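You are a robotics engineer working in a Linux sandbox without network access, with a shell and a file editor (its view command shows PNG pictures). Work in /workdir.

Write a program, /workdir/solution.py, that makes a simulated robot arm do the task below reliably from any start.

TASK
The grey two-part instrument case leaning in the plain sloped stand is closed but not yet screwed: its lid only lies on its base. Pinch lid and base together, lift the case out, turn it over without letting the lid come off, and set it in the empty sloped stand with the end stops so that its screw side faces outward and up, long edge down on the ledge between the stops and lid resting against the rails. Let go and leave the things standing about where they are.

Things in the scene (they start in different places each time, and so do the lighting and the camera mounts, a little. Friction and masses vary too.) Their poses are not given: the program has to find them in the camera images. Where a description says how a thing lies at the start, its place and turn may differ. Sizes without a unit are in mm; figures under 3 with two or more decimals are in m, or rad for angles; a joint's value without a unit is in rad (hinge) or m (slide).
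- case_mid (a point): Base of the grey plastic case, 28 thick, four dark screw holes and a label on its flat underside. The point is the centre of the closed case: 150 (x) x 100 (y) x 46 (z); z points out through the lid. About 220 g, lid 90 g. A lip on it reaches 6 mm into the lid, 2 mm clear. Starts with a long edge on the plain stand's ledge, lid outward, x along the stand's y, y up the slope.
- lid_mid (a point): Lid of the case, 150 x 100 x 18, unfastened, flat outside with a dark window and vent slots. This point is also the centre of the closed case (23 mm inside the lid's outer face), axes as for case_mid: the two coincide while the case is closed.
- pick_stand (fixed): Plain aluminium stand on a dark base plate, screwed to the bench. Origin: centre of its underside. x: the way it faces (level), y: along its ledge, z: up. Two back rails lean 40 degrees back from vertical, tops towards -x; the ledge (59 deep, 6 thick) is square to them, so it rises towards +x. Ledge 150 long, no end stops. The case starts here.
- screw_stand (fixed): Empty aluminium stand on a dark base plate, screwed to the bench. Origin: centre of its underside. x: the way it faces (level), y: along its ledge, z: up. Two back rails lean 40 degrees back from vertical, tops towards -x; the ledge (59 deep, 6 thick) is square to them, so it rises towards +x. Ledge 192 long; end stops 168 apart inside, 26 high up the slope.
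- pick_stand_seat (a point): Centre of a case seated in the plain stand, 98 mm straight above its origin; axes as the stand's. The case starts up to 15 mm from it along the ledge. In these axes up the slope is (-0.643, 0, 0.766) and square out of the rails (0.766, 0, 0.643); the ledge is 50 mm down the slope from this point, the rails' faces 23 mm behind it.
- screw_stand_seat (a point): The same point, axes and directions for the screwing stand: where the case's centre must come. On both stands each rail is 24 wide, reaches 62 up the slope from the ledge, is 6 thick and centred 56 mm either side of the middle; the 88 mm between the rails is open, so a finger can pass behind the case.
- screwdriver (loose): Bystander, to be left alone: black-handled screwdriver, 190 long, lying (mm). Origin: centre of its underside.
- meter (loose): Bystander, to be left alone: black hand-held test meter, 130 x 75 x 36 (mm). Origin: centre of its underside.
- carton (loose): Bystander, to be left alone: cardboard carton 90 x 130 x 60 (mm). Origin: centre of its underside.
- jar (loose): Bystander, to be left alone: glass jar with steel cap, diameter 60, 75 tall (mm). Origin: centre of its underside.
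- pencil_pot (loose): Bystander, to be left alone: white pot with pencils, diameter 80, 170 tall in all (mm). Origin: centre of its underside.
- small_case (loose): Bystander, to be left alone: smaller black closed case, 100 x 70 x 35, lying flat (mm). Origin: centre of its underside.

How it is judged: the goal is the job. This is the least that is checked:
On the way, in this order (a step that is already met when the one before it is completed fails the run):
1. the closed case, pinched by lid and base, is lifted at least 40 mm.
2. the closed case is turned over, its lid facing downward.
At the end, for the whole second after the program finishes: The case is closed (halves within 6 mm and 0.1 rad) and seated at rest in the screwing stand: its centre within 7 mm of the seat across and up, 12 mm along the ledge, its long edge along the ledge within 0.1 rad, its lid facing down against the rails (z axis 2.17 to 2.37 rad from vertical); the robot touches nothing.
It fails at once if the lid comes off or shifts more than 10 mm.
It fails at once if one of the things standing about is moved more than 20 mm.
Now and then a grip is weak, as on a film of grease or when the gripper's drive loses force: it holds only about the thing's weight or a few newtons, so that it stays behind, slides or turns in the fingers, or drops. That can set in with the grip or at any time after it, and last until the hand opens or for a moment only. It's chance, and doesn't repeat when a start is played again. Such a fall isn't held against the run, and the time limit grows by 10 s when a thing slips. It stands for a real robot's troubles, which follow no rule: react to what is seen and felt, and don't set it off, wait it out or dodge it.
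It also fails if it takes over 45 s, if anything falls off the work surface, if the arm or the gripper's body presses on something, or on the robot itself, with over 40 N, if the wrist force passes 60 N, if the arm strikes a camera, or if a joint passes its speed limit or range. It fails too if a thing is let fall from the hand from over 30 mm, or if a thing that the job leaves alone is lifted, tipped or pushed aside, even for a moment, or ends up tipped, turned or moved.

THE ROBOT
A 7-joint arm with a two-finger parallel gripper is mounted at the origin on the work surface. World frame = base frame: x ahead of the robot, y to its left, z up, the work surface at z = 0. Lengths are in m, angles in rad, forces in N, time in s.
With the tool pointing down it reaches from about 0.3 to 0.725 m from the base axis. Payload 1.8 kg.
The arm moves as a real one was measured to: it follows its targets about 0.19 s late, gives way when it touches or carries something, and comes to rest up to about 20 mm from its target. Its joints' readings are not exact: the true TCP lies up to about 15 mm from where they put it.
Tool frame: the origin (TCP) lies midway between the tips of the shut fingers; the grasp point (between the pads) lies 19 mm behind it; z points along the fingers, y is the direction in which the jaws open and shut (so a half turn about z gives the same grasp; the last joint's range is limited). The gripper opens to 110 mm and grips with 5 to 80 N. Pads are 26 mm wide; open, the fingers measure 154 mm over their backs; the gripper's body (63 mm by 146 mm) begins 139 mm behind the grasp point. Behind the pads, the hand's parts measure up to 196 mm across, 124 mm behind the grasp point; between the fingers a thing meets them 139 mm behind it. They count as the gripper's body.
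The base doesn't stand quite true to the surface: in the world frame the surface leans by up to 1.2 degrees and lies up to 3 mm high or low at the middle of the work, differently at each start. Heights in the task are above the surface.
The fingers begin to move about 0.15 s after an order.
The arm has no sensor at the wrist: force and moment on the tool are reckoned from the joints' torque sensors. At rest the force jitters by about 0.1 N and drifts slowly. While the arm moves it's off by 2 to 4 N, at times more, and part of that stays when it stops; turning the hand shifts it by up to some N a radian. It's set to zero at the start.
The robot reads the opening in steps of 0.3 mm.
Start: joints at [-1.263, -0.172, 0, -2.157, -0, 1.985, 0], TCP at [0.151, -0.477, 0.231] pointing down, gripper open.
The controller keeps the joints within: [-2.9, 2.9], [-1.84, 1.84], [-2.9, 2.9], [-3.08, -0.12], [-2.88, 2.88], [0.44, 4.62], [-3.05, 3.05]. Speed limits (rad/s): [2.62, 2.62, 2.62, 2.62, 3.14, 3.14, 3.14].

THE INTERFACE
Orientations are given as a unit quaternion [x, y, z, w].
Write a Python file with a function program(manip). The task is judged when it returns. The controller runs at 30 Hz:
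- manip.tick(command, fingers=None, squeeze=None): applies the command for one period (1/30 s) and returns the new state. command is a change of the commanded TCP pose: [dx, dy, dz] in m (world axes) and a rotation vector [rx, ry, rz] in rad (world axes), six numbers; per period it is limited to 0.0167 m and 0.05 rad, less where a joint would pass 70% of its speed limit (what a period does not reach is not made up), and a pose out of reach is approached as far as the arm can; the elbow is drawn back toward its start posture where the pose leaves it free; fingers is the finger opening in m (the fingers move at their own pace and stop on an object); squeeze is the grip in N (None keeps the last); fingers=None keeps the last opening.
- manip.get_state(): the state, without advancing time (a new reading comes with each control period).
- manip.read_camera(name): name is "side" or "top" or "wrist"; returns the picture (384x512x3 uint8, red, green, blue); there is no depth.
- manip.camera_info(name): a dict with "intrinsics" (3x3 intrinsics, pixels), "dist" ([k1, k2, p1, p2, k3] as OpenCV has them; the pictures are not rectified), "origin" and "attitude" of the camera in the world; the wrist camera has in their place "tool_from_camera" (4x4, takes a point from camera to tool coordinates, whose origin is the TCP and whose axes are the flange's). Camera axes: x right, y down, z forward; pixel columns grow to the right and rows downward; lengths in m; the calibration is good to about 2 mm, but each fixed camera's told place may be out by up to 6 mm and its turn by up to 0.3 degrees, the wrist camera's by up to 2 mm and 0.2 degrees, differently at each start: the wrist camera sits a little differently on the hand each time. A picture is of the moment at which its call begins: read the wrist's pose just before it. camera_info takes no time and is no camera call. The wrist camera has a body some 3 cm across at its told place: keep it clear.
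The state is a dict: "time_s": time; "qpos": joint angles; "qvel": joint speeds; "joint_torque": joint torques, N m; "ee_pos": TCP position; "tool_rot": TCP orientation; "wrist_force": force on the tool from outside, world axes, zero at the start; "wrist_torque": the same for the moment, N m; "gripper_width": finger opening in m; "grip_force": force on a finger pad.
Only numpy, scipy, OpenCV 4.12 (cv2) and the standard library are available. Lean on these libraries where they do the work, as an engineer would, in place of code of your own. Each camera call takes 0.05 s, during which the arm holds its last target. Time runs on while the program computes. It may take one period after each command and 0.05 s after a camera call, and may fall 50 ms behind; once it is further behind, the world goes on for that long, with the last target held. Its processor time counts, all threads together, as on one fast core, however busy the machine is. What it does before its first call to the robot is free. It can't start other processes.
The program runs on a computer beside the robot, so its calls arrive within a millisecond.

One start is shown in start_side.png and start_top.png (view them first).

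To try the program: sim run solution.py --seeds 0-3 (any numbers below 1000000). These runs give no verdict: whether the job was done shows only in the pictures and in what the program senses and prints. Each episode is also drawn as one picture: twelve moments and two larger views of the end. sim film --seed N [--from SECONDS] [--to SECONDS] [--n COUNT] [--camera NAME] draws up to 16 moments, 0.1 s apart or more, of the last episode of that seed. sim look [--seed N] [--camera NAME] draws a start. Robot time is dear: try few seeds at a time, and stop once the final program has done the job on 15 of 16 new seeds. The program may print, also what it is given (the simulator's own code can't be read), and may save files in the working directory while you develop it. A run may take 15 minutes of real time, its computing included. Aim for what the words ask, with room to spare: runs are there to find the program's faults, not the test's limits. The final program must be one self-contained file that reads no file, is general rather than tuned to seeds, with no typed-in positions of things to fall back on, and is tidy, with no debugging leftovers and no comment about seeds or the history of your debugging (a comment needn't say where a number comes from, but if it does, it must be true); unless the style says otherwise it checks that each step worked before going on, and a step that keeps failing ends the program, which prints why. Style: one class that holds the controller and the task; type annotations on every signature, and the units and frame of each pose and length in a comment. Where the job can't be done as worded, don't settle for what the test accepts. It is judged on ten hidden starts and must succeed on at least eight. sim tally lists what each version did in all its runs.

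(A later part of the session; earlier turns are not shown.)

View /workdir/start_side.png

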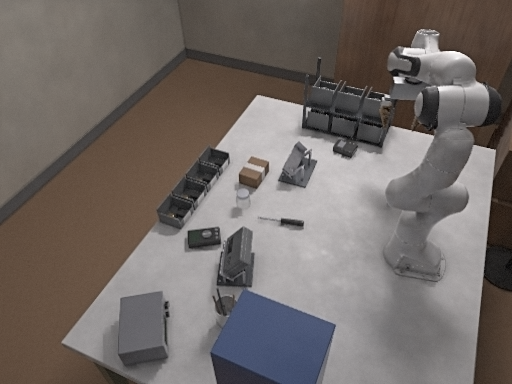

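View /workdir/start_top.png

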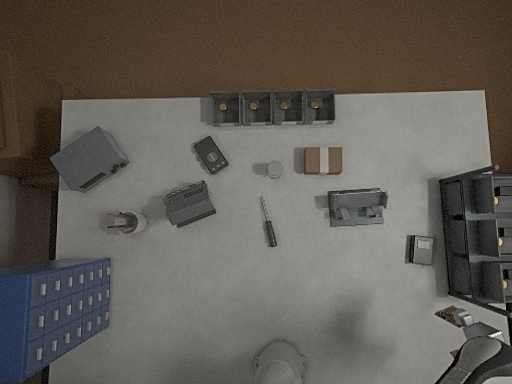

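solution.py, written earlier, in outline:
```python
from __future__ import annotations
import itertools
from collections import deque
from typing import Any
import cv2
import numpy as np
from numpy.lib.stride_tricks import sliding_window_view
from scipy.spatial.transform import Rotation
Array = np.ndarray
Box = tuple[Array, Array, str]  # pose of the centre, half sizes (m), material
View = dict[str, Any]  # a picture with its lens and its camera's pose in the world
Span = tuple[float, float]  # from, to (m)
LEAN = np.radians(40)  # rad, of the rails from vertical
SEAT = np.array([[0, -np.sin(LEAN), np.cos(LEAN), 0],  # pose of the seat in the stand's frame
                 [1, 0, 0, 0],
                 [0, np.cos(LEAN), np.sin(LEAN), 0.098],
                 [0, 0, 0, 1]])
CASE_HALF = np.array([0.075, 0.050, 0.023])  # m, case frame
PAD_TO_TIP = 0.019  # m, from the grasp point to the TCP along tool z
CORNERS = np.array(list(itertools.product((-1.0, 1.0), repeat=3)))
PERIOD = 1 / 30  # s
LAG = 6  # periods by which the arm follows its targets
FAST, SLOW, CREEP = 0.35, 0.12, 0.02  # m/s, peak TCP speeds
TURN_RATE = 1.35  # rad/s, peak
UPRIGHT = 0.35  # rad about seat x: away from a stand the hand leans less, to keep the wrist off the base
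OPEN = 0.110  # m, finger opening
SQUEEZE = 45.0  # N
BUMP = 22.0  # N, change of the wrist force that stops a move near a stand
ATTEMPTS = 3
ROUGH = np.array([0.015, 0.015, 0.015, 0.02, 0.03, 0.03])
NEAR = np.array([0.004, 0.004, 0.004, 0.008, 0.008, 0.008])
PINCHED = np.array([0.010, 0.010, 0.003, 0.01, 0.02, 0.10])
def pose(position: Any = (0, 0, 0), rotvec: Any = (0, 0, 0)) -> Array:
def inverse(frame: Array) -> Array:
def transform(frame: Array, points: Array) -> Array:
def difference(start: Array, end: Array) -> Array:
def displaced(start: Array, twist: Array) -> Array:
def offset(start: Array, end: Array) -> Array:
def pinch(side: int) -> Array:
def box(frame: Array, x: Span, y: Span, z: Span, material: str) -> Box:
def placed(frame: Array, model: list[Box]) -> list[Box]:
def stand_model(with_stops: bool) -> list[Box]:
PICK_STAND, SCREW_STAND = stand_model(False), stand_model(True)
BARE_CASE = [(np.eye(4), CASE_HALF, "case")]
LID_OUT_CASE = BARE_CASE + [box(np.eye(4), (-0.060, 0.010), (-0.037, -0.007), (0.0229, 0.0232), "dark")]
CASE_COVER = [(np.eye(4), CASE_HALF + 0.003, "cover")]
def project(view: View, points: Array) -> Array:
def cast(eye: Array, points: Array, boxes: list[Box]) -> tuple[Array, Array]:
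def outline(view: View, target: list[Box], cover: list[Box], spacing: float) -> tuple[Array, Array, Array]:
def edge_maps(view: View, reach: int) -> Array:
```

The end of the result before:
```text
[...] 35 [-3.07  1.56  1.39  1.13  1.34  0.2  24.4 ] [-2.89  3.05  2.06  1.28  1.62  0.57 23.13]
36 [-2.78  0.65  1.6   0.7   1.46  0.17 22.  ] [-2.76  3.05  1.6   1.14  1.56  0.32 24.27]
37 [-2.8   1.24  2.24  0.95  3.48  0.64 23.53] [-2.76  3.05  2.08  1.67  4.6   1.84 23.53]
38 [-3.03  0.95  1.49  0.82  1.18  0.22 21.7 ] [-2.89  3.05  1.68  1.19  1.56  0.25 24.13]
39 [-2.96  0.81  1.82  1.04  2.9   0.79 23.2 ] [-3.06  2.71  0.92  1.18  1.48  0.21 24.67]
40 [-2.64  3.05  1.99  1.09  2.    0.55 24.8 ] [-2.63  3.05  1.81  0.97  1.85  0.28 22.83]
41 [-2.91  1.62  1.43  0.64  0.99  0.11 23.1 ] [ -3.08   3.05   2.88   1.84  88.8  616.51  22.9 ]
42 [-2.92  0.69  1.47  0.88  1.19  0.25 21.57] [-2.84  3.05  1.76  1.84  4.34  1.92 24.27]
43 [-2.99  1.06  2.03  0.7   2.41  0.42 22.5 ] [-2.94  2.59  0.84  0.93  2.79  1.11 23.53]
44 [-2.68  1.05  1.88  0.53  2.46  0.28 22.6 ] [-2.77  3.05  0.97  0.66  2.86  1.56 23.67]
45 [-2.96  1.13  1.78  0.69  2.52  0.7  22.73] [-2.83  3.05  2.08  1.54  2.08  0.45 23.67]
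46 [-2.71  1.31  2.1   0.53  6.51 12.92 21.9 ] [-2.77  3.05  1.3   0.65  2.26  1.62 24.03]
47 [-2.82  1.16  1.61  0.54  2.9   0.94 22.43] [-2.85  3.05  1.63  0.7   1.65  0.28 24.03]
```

```bash
cd /workdir; cat > dev/go.sh <<'E'
cd /workdir; cat solution.py dev/rec.txt > dev/trial.py; sim run dev/trial.py --seeds $1 2>&1 | tee -a data/log.txt
E
bash dev/go.sh 0-1
```

```text
seed 0: ran (31.47 s, 1.02 s of it while the program computed)
  peaks (forces smoothed over 0.04 s; joint_speed as a share of its limit): {'wrist_N': 11.79, 'joint_speed': 0.7}
  printed:
    DBG the screwing stand 4.1 0.79 [-8.2  6.1 -2.2 -9.1  5.4  2.9]
    DBG the case 8.4 0.92 [-0.1  7.6  4.7 -9.4 -1.5  2.6]
    DBG close 0.51 [ 2.2  0.5 -2.5 -0.5  1.4 -0.1] [-4.   3.6  0.8 -3.2 -4.5 -0.5]
    DBG held 13.5 0.83 [ 3.6  1.4  0.3  0.3  2.  11.7] 45.0 0.044109
    DBG held 14.3 0.9 [ 0.1 -0.2  0.  -0.   0.1  1.2] 45.0 0.044109
    DBG held 15.8 0.88 [-0.1  0.3  0.   0.1 -0.7 -1.1] 45.0 0.044109
    DBG held 20.5 0.8 [ 0.1  0.3 -0.3 -0.2  0.3  5.2] 45.0 0.044109
    DBG seat 0.92 [ 3.4 -2.5  0.6 -3.   0.4  3.7] case in seat [ -3.   76.2  67.  168.6  -8.1  -0.6] F [ 0.5 -2.4 -0.9]
    DBG held 23.2 0.77 [ 0.4 -1.   0.   0.   2.8  6.3] 45.0 0.044109
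    DBG seat 0.93 [ 1.7 -2.   2.  -3.3 -2.9  2.9] case in seat [-1.5 36.2 23.1  2.1  4.6  3.8] F [ 0.5 -1.6 -1.5]
    DBG held 24.9 0.77 [-0.4  0.4 -0.1 -0.1 -1.2 -7.4] 45.0 0.044109
    DBG seat 0.88 [ 0.5  1.1  1.2 -0.8 -0.2  0.7] case in seat [ 0.6  6.4  3.4 -1.7  3.9 -3. ] F [ 0.7 -0.5 -1.7]
    DBG held 26.2 0.73 [-0.3  0.2  0.1  0.   0.2 14.4] 45.0 0.043848
    DBG seat 0.78 [ 0.3  0.8  0.5 -0.2  0.2  0.8] case in seat [ -1.4   1.3  -0.9 -10.8  -1.7   6.4] F [ 0.7 13.8 -0.2]
    DBG the case in the screwing stand 29.9 0.74 [-6.6  2.5 -4.9 18.6 -2.5 -3.8]
    DBG final 0.89 [-1.1 -1.  -1.9 16.  -2.5 -1.4]
    Done: the case is seated in the screwing stand, screw side out.
    qmin [-1.26 -0.72 -1.37 -2.94 -0.96  1.98 -0.94] qmax [ 1.16 -0.17  1.38 -2.16  0.79  3.59  1.01]
    data/run_1799220829724102584.pkl
seed 1: ran (44.8 s, 1.67 s of it while the program computed)
  peaks (forces smoothed over 0.04 s; joint_speed as a share of its limit): {'wrist_N': 4.63, 'joint_speed': 0.67}
  printed:
    DBG the screwing stand 5.4 0.81 [-15.8  -5.4  10.2  -7.1  -9.2 -12.6]
    DBG the case 9.3 0.61 [-18.6  10.    8.6  16.5 -31.6 -72.1]
    DBG close 0.43 [ 4.3 -2.4  0.8 -0.2 -0.5  6.9] [ 8.9 -3.2 -4.1 10.6 20.5 -4. ]
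    DBG held 13.6 0.73 [  3.1 -11.9   1.2   0.3  -1.9  20.1] 45.0 0.044109
    DBG held 14.7 0.78 [ 2.6 -0.3  0.1  0.  -0.2 11. ] 45.0 0.044109
    DBG held 16.2 0.79 [ 5.8  0.9 -0.1 -0.5  1.9 22.6] 45.0 0.044109
    The case slipped while being lifted; putting it back to grip it anew.
    DBG the case 22.3 0.83 [-2.  -9.2 -1.6  2.5  5.4 30.9]
    DBG close 0.58 [ 3.3 -1.6  3.3  0.2  0.6  6.4] [ 6.6 -0.  -2.2  8.7 13.3 -0. ]
    DBG held 26.1 0.64 [  8.  -15.1   3.2   1.2  -1.3   3.7] 45.0 0.043848
    DBG held 27.2 0.7 [ 1.1  0.2  0.1  0.3  3.  16.8] 45.0 0.043848
    DBG held 28.7 0.93 [ 1.5  0.8  0.   0.   2.3 35.1] 45.0 0.043848
    DBG held 33.4 0.68 [ 4.3 12.1  1.9  0.5 -2.1 47.2] 45.0 0.043848
    DBG seat 0.84 [ 4.1  1.2 -2.1  1.1  2.1  2.3] case in seat [  1.2  85.5  71.  170.   -4.8  46.3] F [ 5.4  0.7 -6. ]
    DBG held 36.5 0.89 [ -2.9   0.1   0.1  -0.7   0.3 -12.6] 45.0 0.043848
    DBG seat 0.78 [ 0.9  1.9 -2.7  0.4  0.8  3.7] case in seat [-2.1 34.4 28.5 -3.5 -5.2 -7. ] F [ 6.   0.3 -6.6]
    DBG held 38.0 0.86 [-0.   0.2 -0.2  1.6 -1.6  1.2] 45.0 0.043848
    DBG seat 0.71 [-0.7 -0.7 -0.9 -0.1 -0.2  2.6] case in seat [-0.   5.1  5.7  1.9 -0.7 -8. ] F [ 7.  -1.3 -6.1]
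    DBG held 39.8 0.87 [ 0.  -0.  -0.1  3.   0.   3.9] 45.0 0.043848
    DBG seat 0.75 [-0.2  0.  -0.1 -0.   0.3  1.3] case in seat [ 0.4 -0.1  0.5 -6.7  0.3  1.3] F [ 5.6  4.9 -5.5]
    DBG the case in the screwing stand 43.3 0.87 [ -2.5  -0.9   5.8   3.3  -0.7 -13.9]
    DBG final 0.77 [  1.4   1.7   0.4   4.7   3.7 -12.4]
    Done: the case is seated in the screwing stand, screw side out.
    qmin [-1.26 -0.81 -1.2  -3.05 -1.72  1.95 -0.95] qmax [ 0.61  0.14  0.46 -2.16  0.62  3.46  0.96]
    data/run_1799220845799258282.pkl
seed 0 drawn, picture: /workdir/pics/film_5_0.png
seed 1 drawn, picture: /workdir/pics/film_5_1.png
2 run
```

View /workdir/pics/film_5_1.png

```bash
cd /workdir; cat > dev/shots.py <<'E'
import pickle,sys,cv2,numpy as np
L=pickle.load(open(sys.argv[1],'rb'));I=[]
for n,s,im,ci in L['shots']:
    if n=='wrist':
        im=np.ascontiguousarray(im[...,::-1]);cv2.putText(im,'%.1f'%s['time_s'],(5,20),0,.7,(0,0,255),2);I.append(im)
I+=[I[0]*0]*(-len(I)%4)
cv2.imwrite('/workdir/m.png',np.vstack([np.hstack(I[r:r+4]) for r in range(0,len(I),4)]))
E
python3 dev/shots.py data/run_1799220845799258282.pkl
```

View /workdir/m.png

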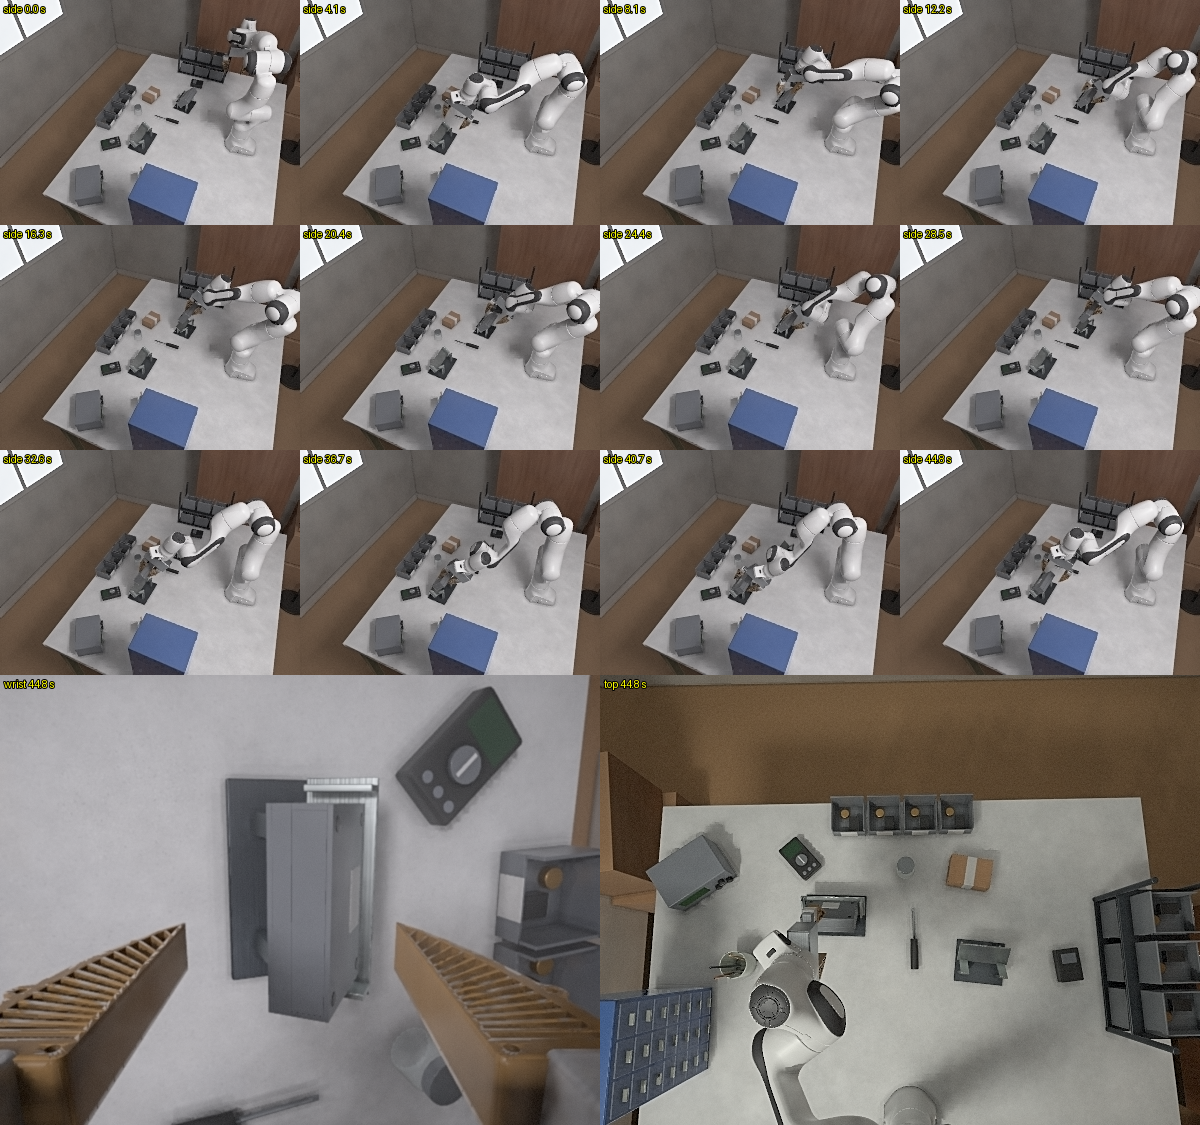

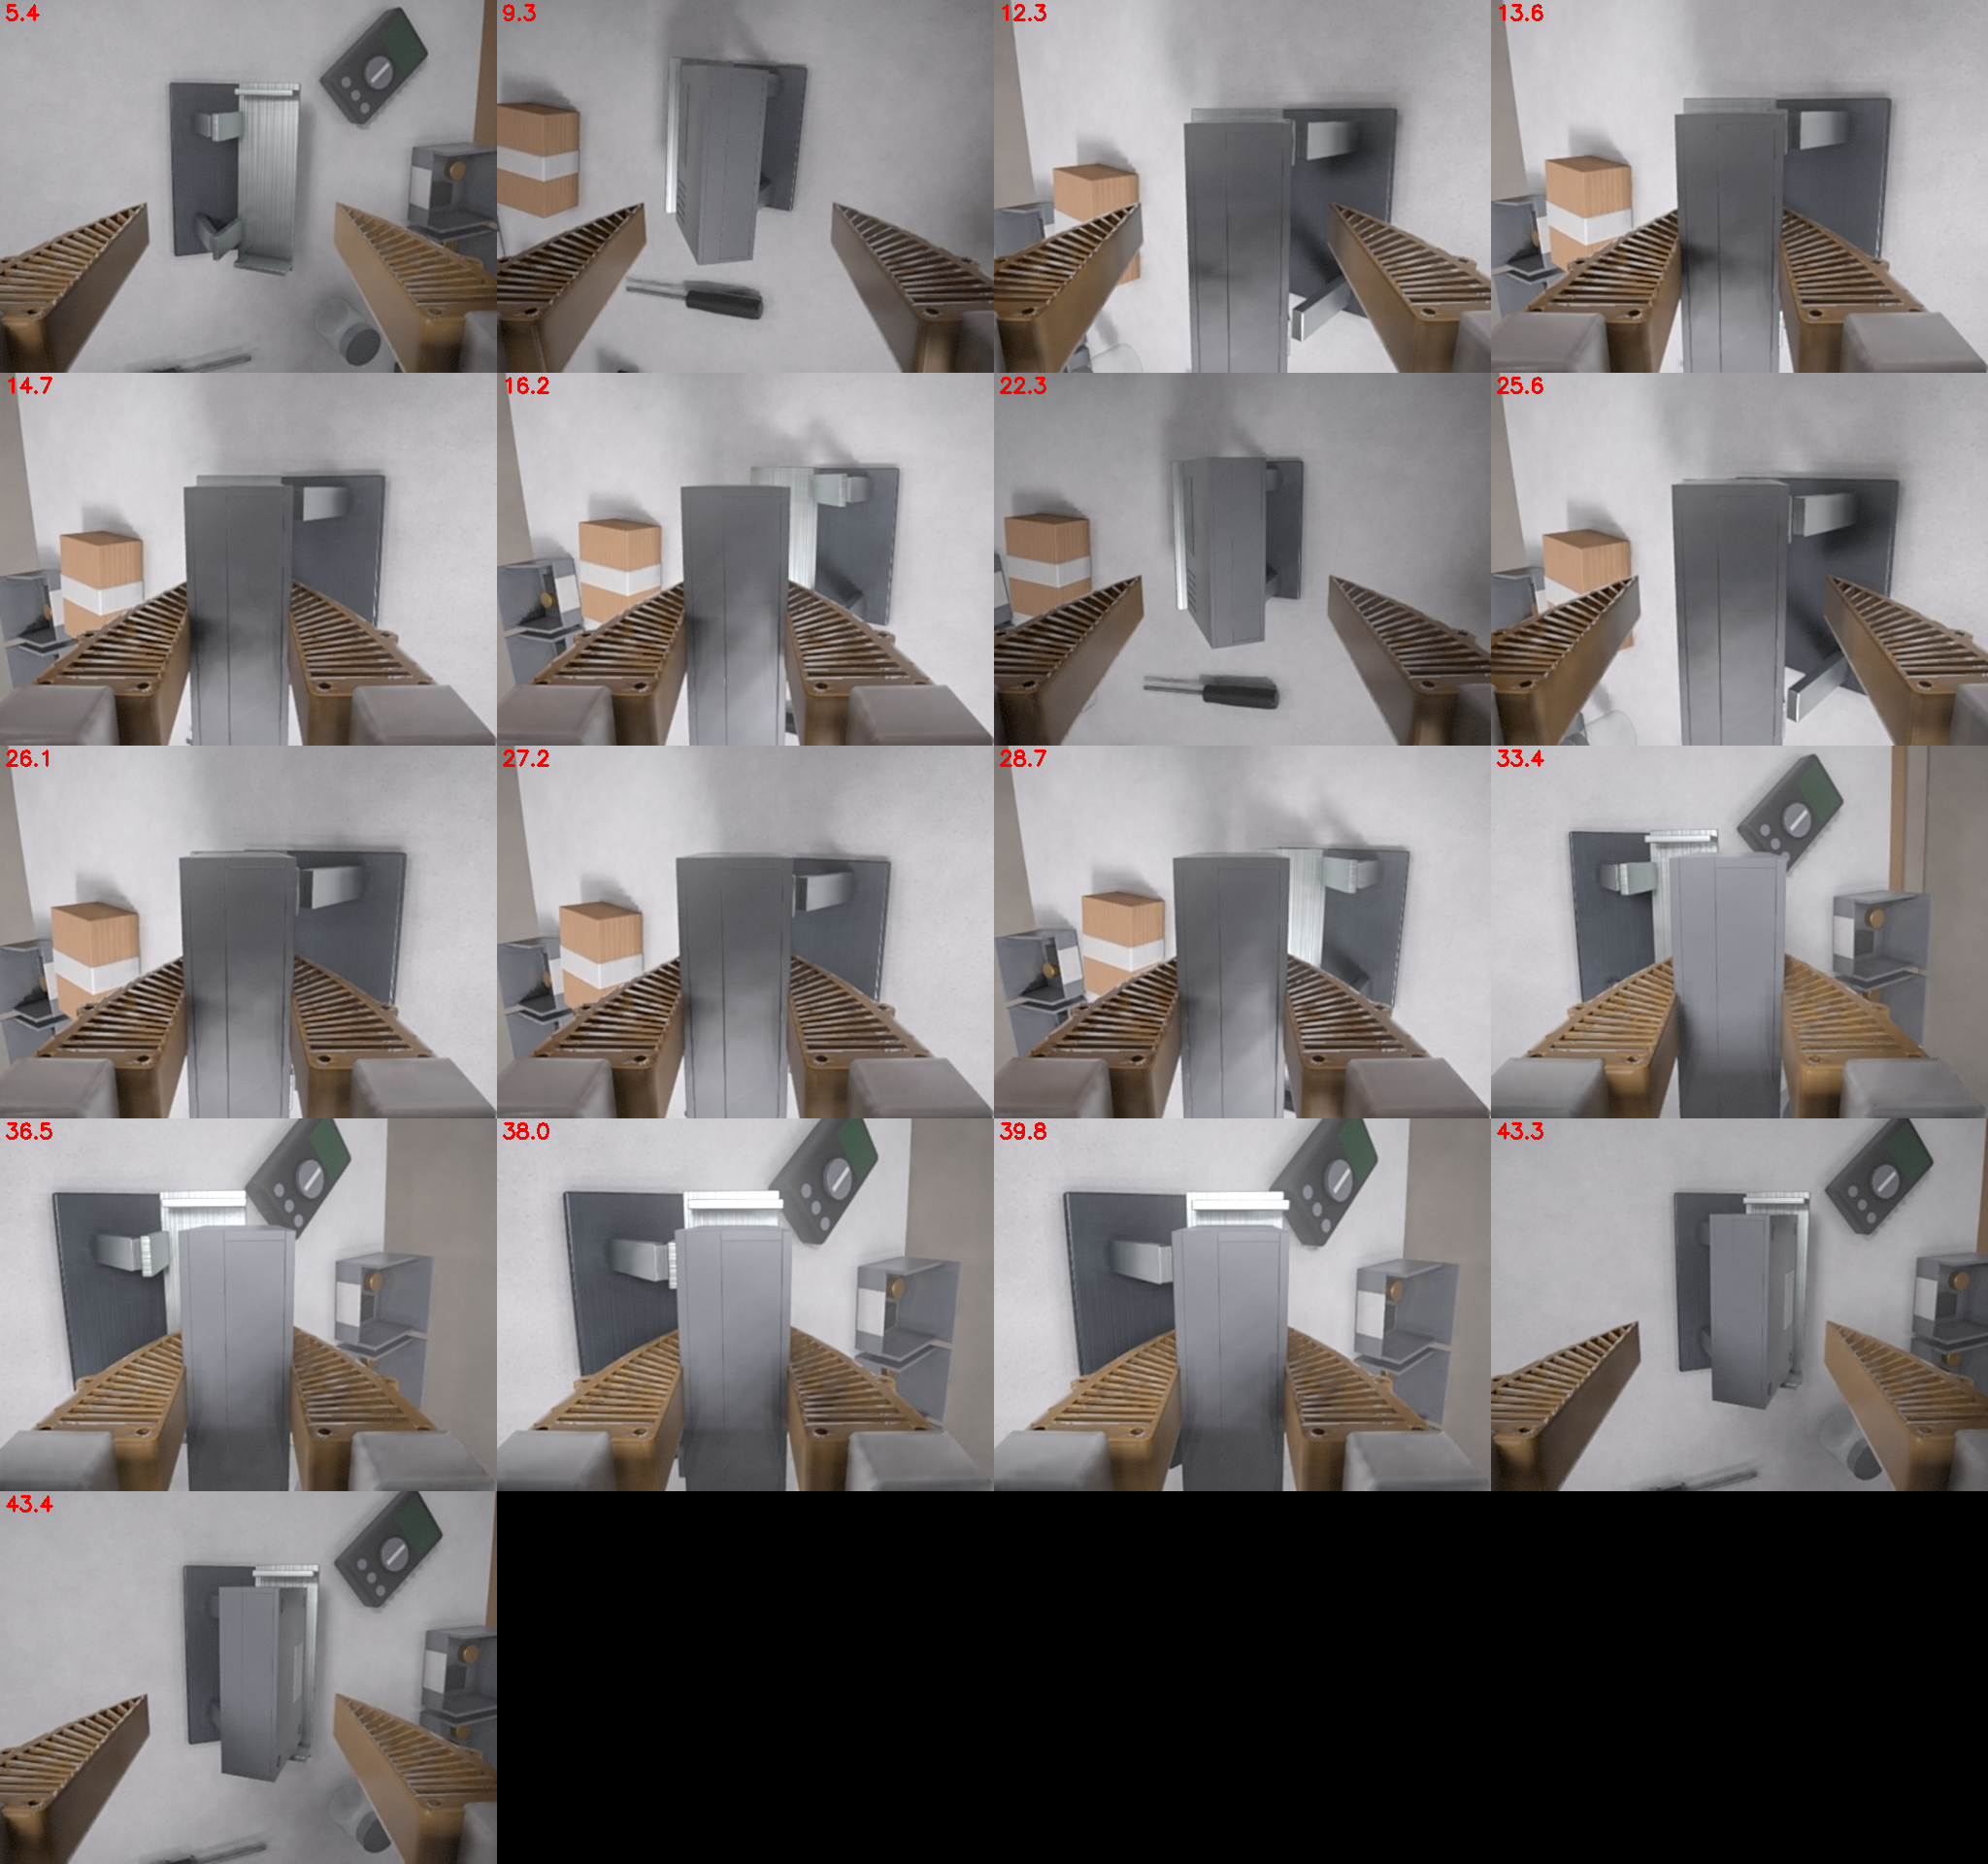

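```bash
cd /workdir; cat > dev/util.py <<'E'
import sys,pickle,time;sys.path.insert(0,'/workdir')
from solution import *
import solution
cv2.setNumThreads(1)
np.set_printoptions(precision=1,suppress=True,linewidth=200)
class Fake:
    def __init__(s,shot): s.n,s.s,s.im,s.ci=shot
    def get_state(s): return s.s
    def read_camera(s,n): return s.im
    def camera_info(s,n): return s.ci
def overlay(image, view, boxes, others, z=2):
    im=cv2.resize(np.clip(255*(image[...,::-1]/220.)**.8,0,255).astype('uint8'),None,fx=z,fy=z,interpolation=cv2.INTER_CUBIC)
    p,n,pol=outline(view,boxes,others,.004)
    for q,k in zip(project(view,p),pol): cv2.circle(im,tuple((((q+.5)*z-.5)*16).astype(int).tolist()),20,(0,0,255) if k else (0,220,0),-1,cv2.LINE_AA,4)
    return im
def sheet(I,n,name='/workdir/m.png'):
    I=I+[I[0]*0]*(-len(I)%n);cv2.imwrite(name,np.vstack([np.hstack(I[r:r+n]) for r in range(0,len(I),n)]))
E
cat > dev/h1.py <<'E'
from util import *
L=pickle.load(open('/workdir/data/run_1799220845799258282.pkl','rb'));I=[]
for sh in L['shots']:
    if sh[1]['gripper_width']>.06:continue
    t=CaseTurner(Fake(sh));v=t.look();g=t.tool()@inverse(pinch(1));s,f=fit(v,BARE_CASE,[],g,PINCHED);print(s,1e3*offset(g,f))
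    I.append(overlay(sh[2],v,placed(f,BARE_CASE),[],2.5)[200:,380:860])
sheet(I[:8],4)
E
cd dev; python3 h1.py
```

View /workdir/m.png

```text
0.6811594202898551 [ -3.2  -8.8  -0.7  -0.7  -5.3 -15.5]
0.7045454545454546 [ -5.3   2.    0.9   0.7  -4.4 -30.5]
0.5921052631578947 [ -3.5 -11.3  -1.1  -0.6   0.5 -47.8]
0.44029850746268656 [-3.5 -1.5 -1.  -0.6 -7.7 20.2]
0.27941176470588236 [ 1.  -0.5 -0.9 -0.4 -5.9 14.6]
0.6578947368421053 [  0.6  -2.7  -1.3  -0.7   2.  -25. ]
0.6985294117647058 [ -1.7  -1.9  -1.4  -0.8   3.3 -13.2]
0.7763157894736842 [  1.3  -2.6  -1.5  -0.8   0.8 -12.8]
0.8243243243243243 [  0.2  -2.   -1.6  -0.8   0.6 -19.2]
0.75 [ 0.6 -2.5 -1.5 -0.8  1.7 -2.8]
```

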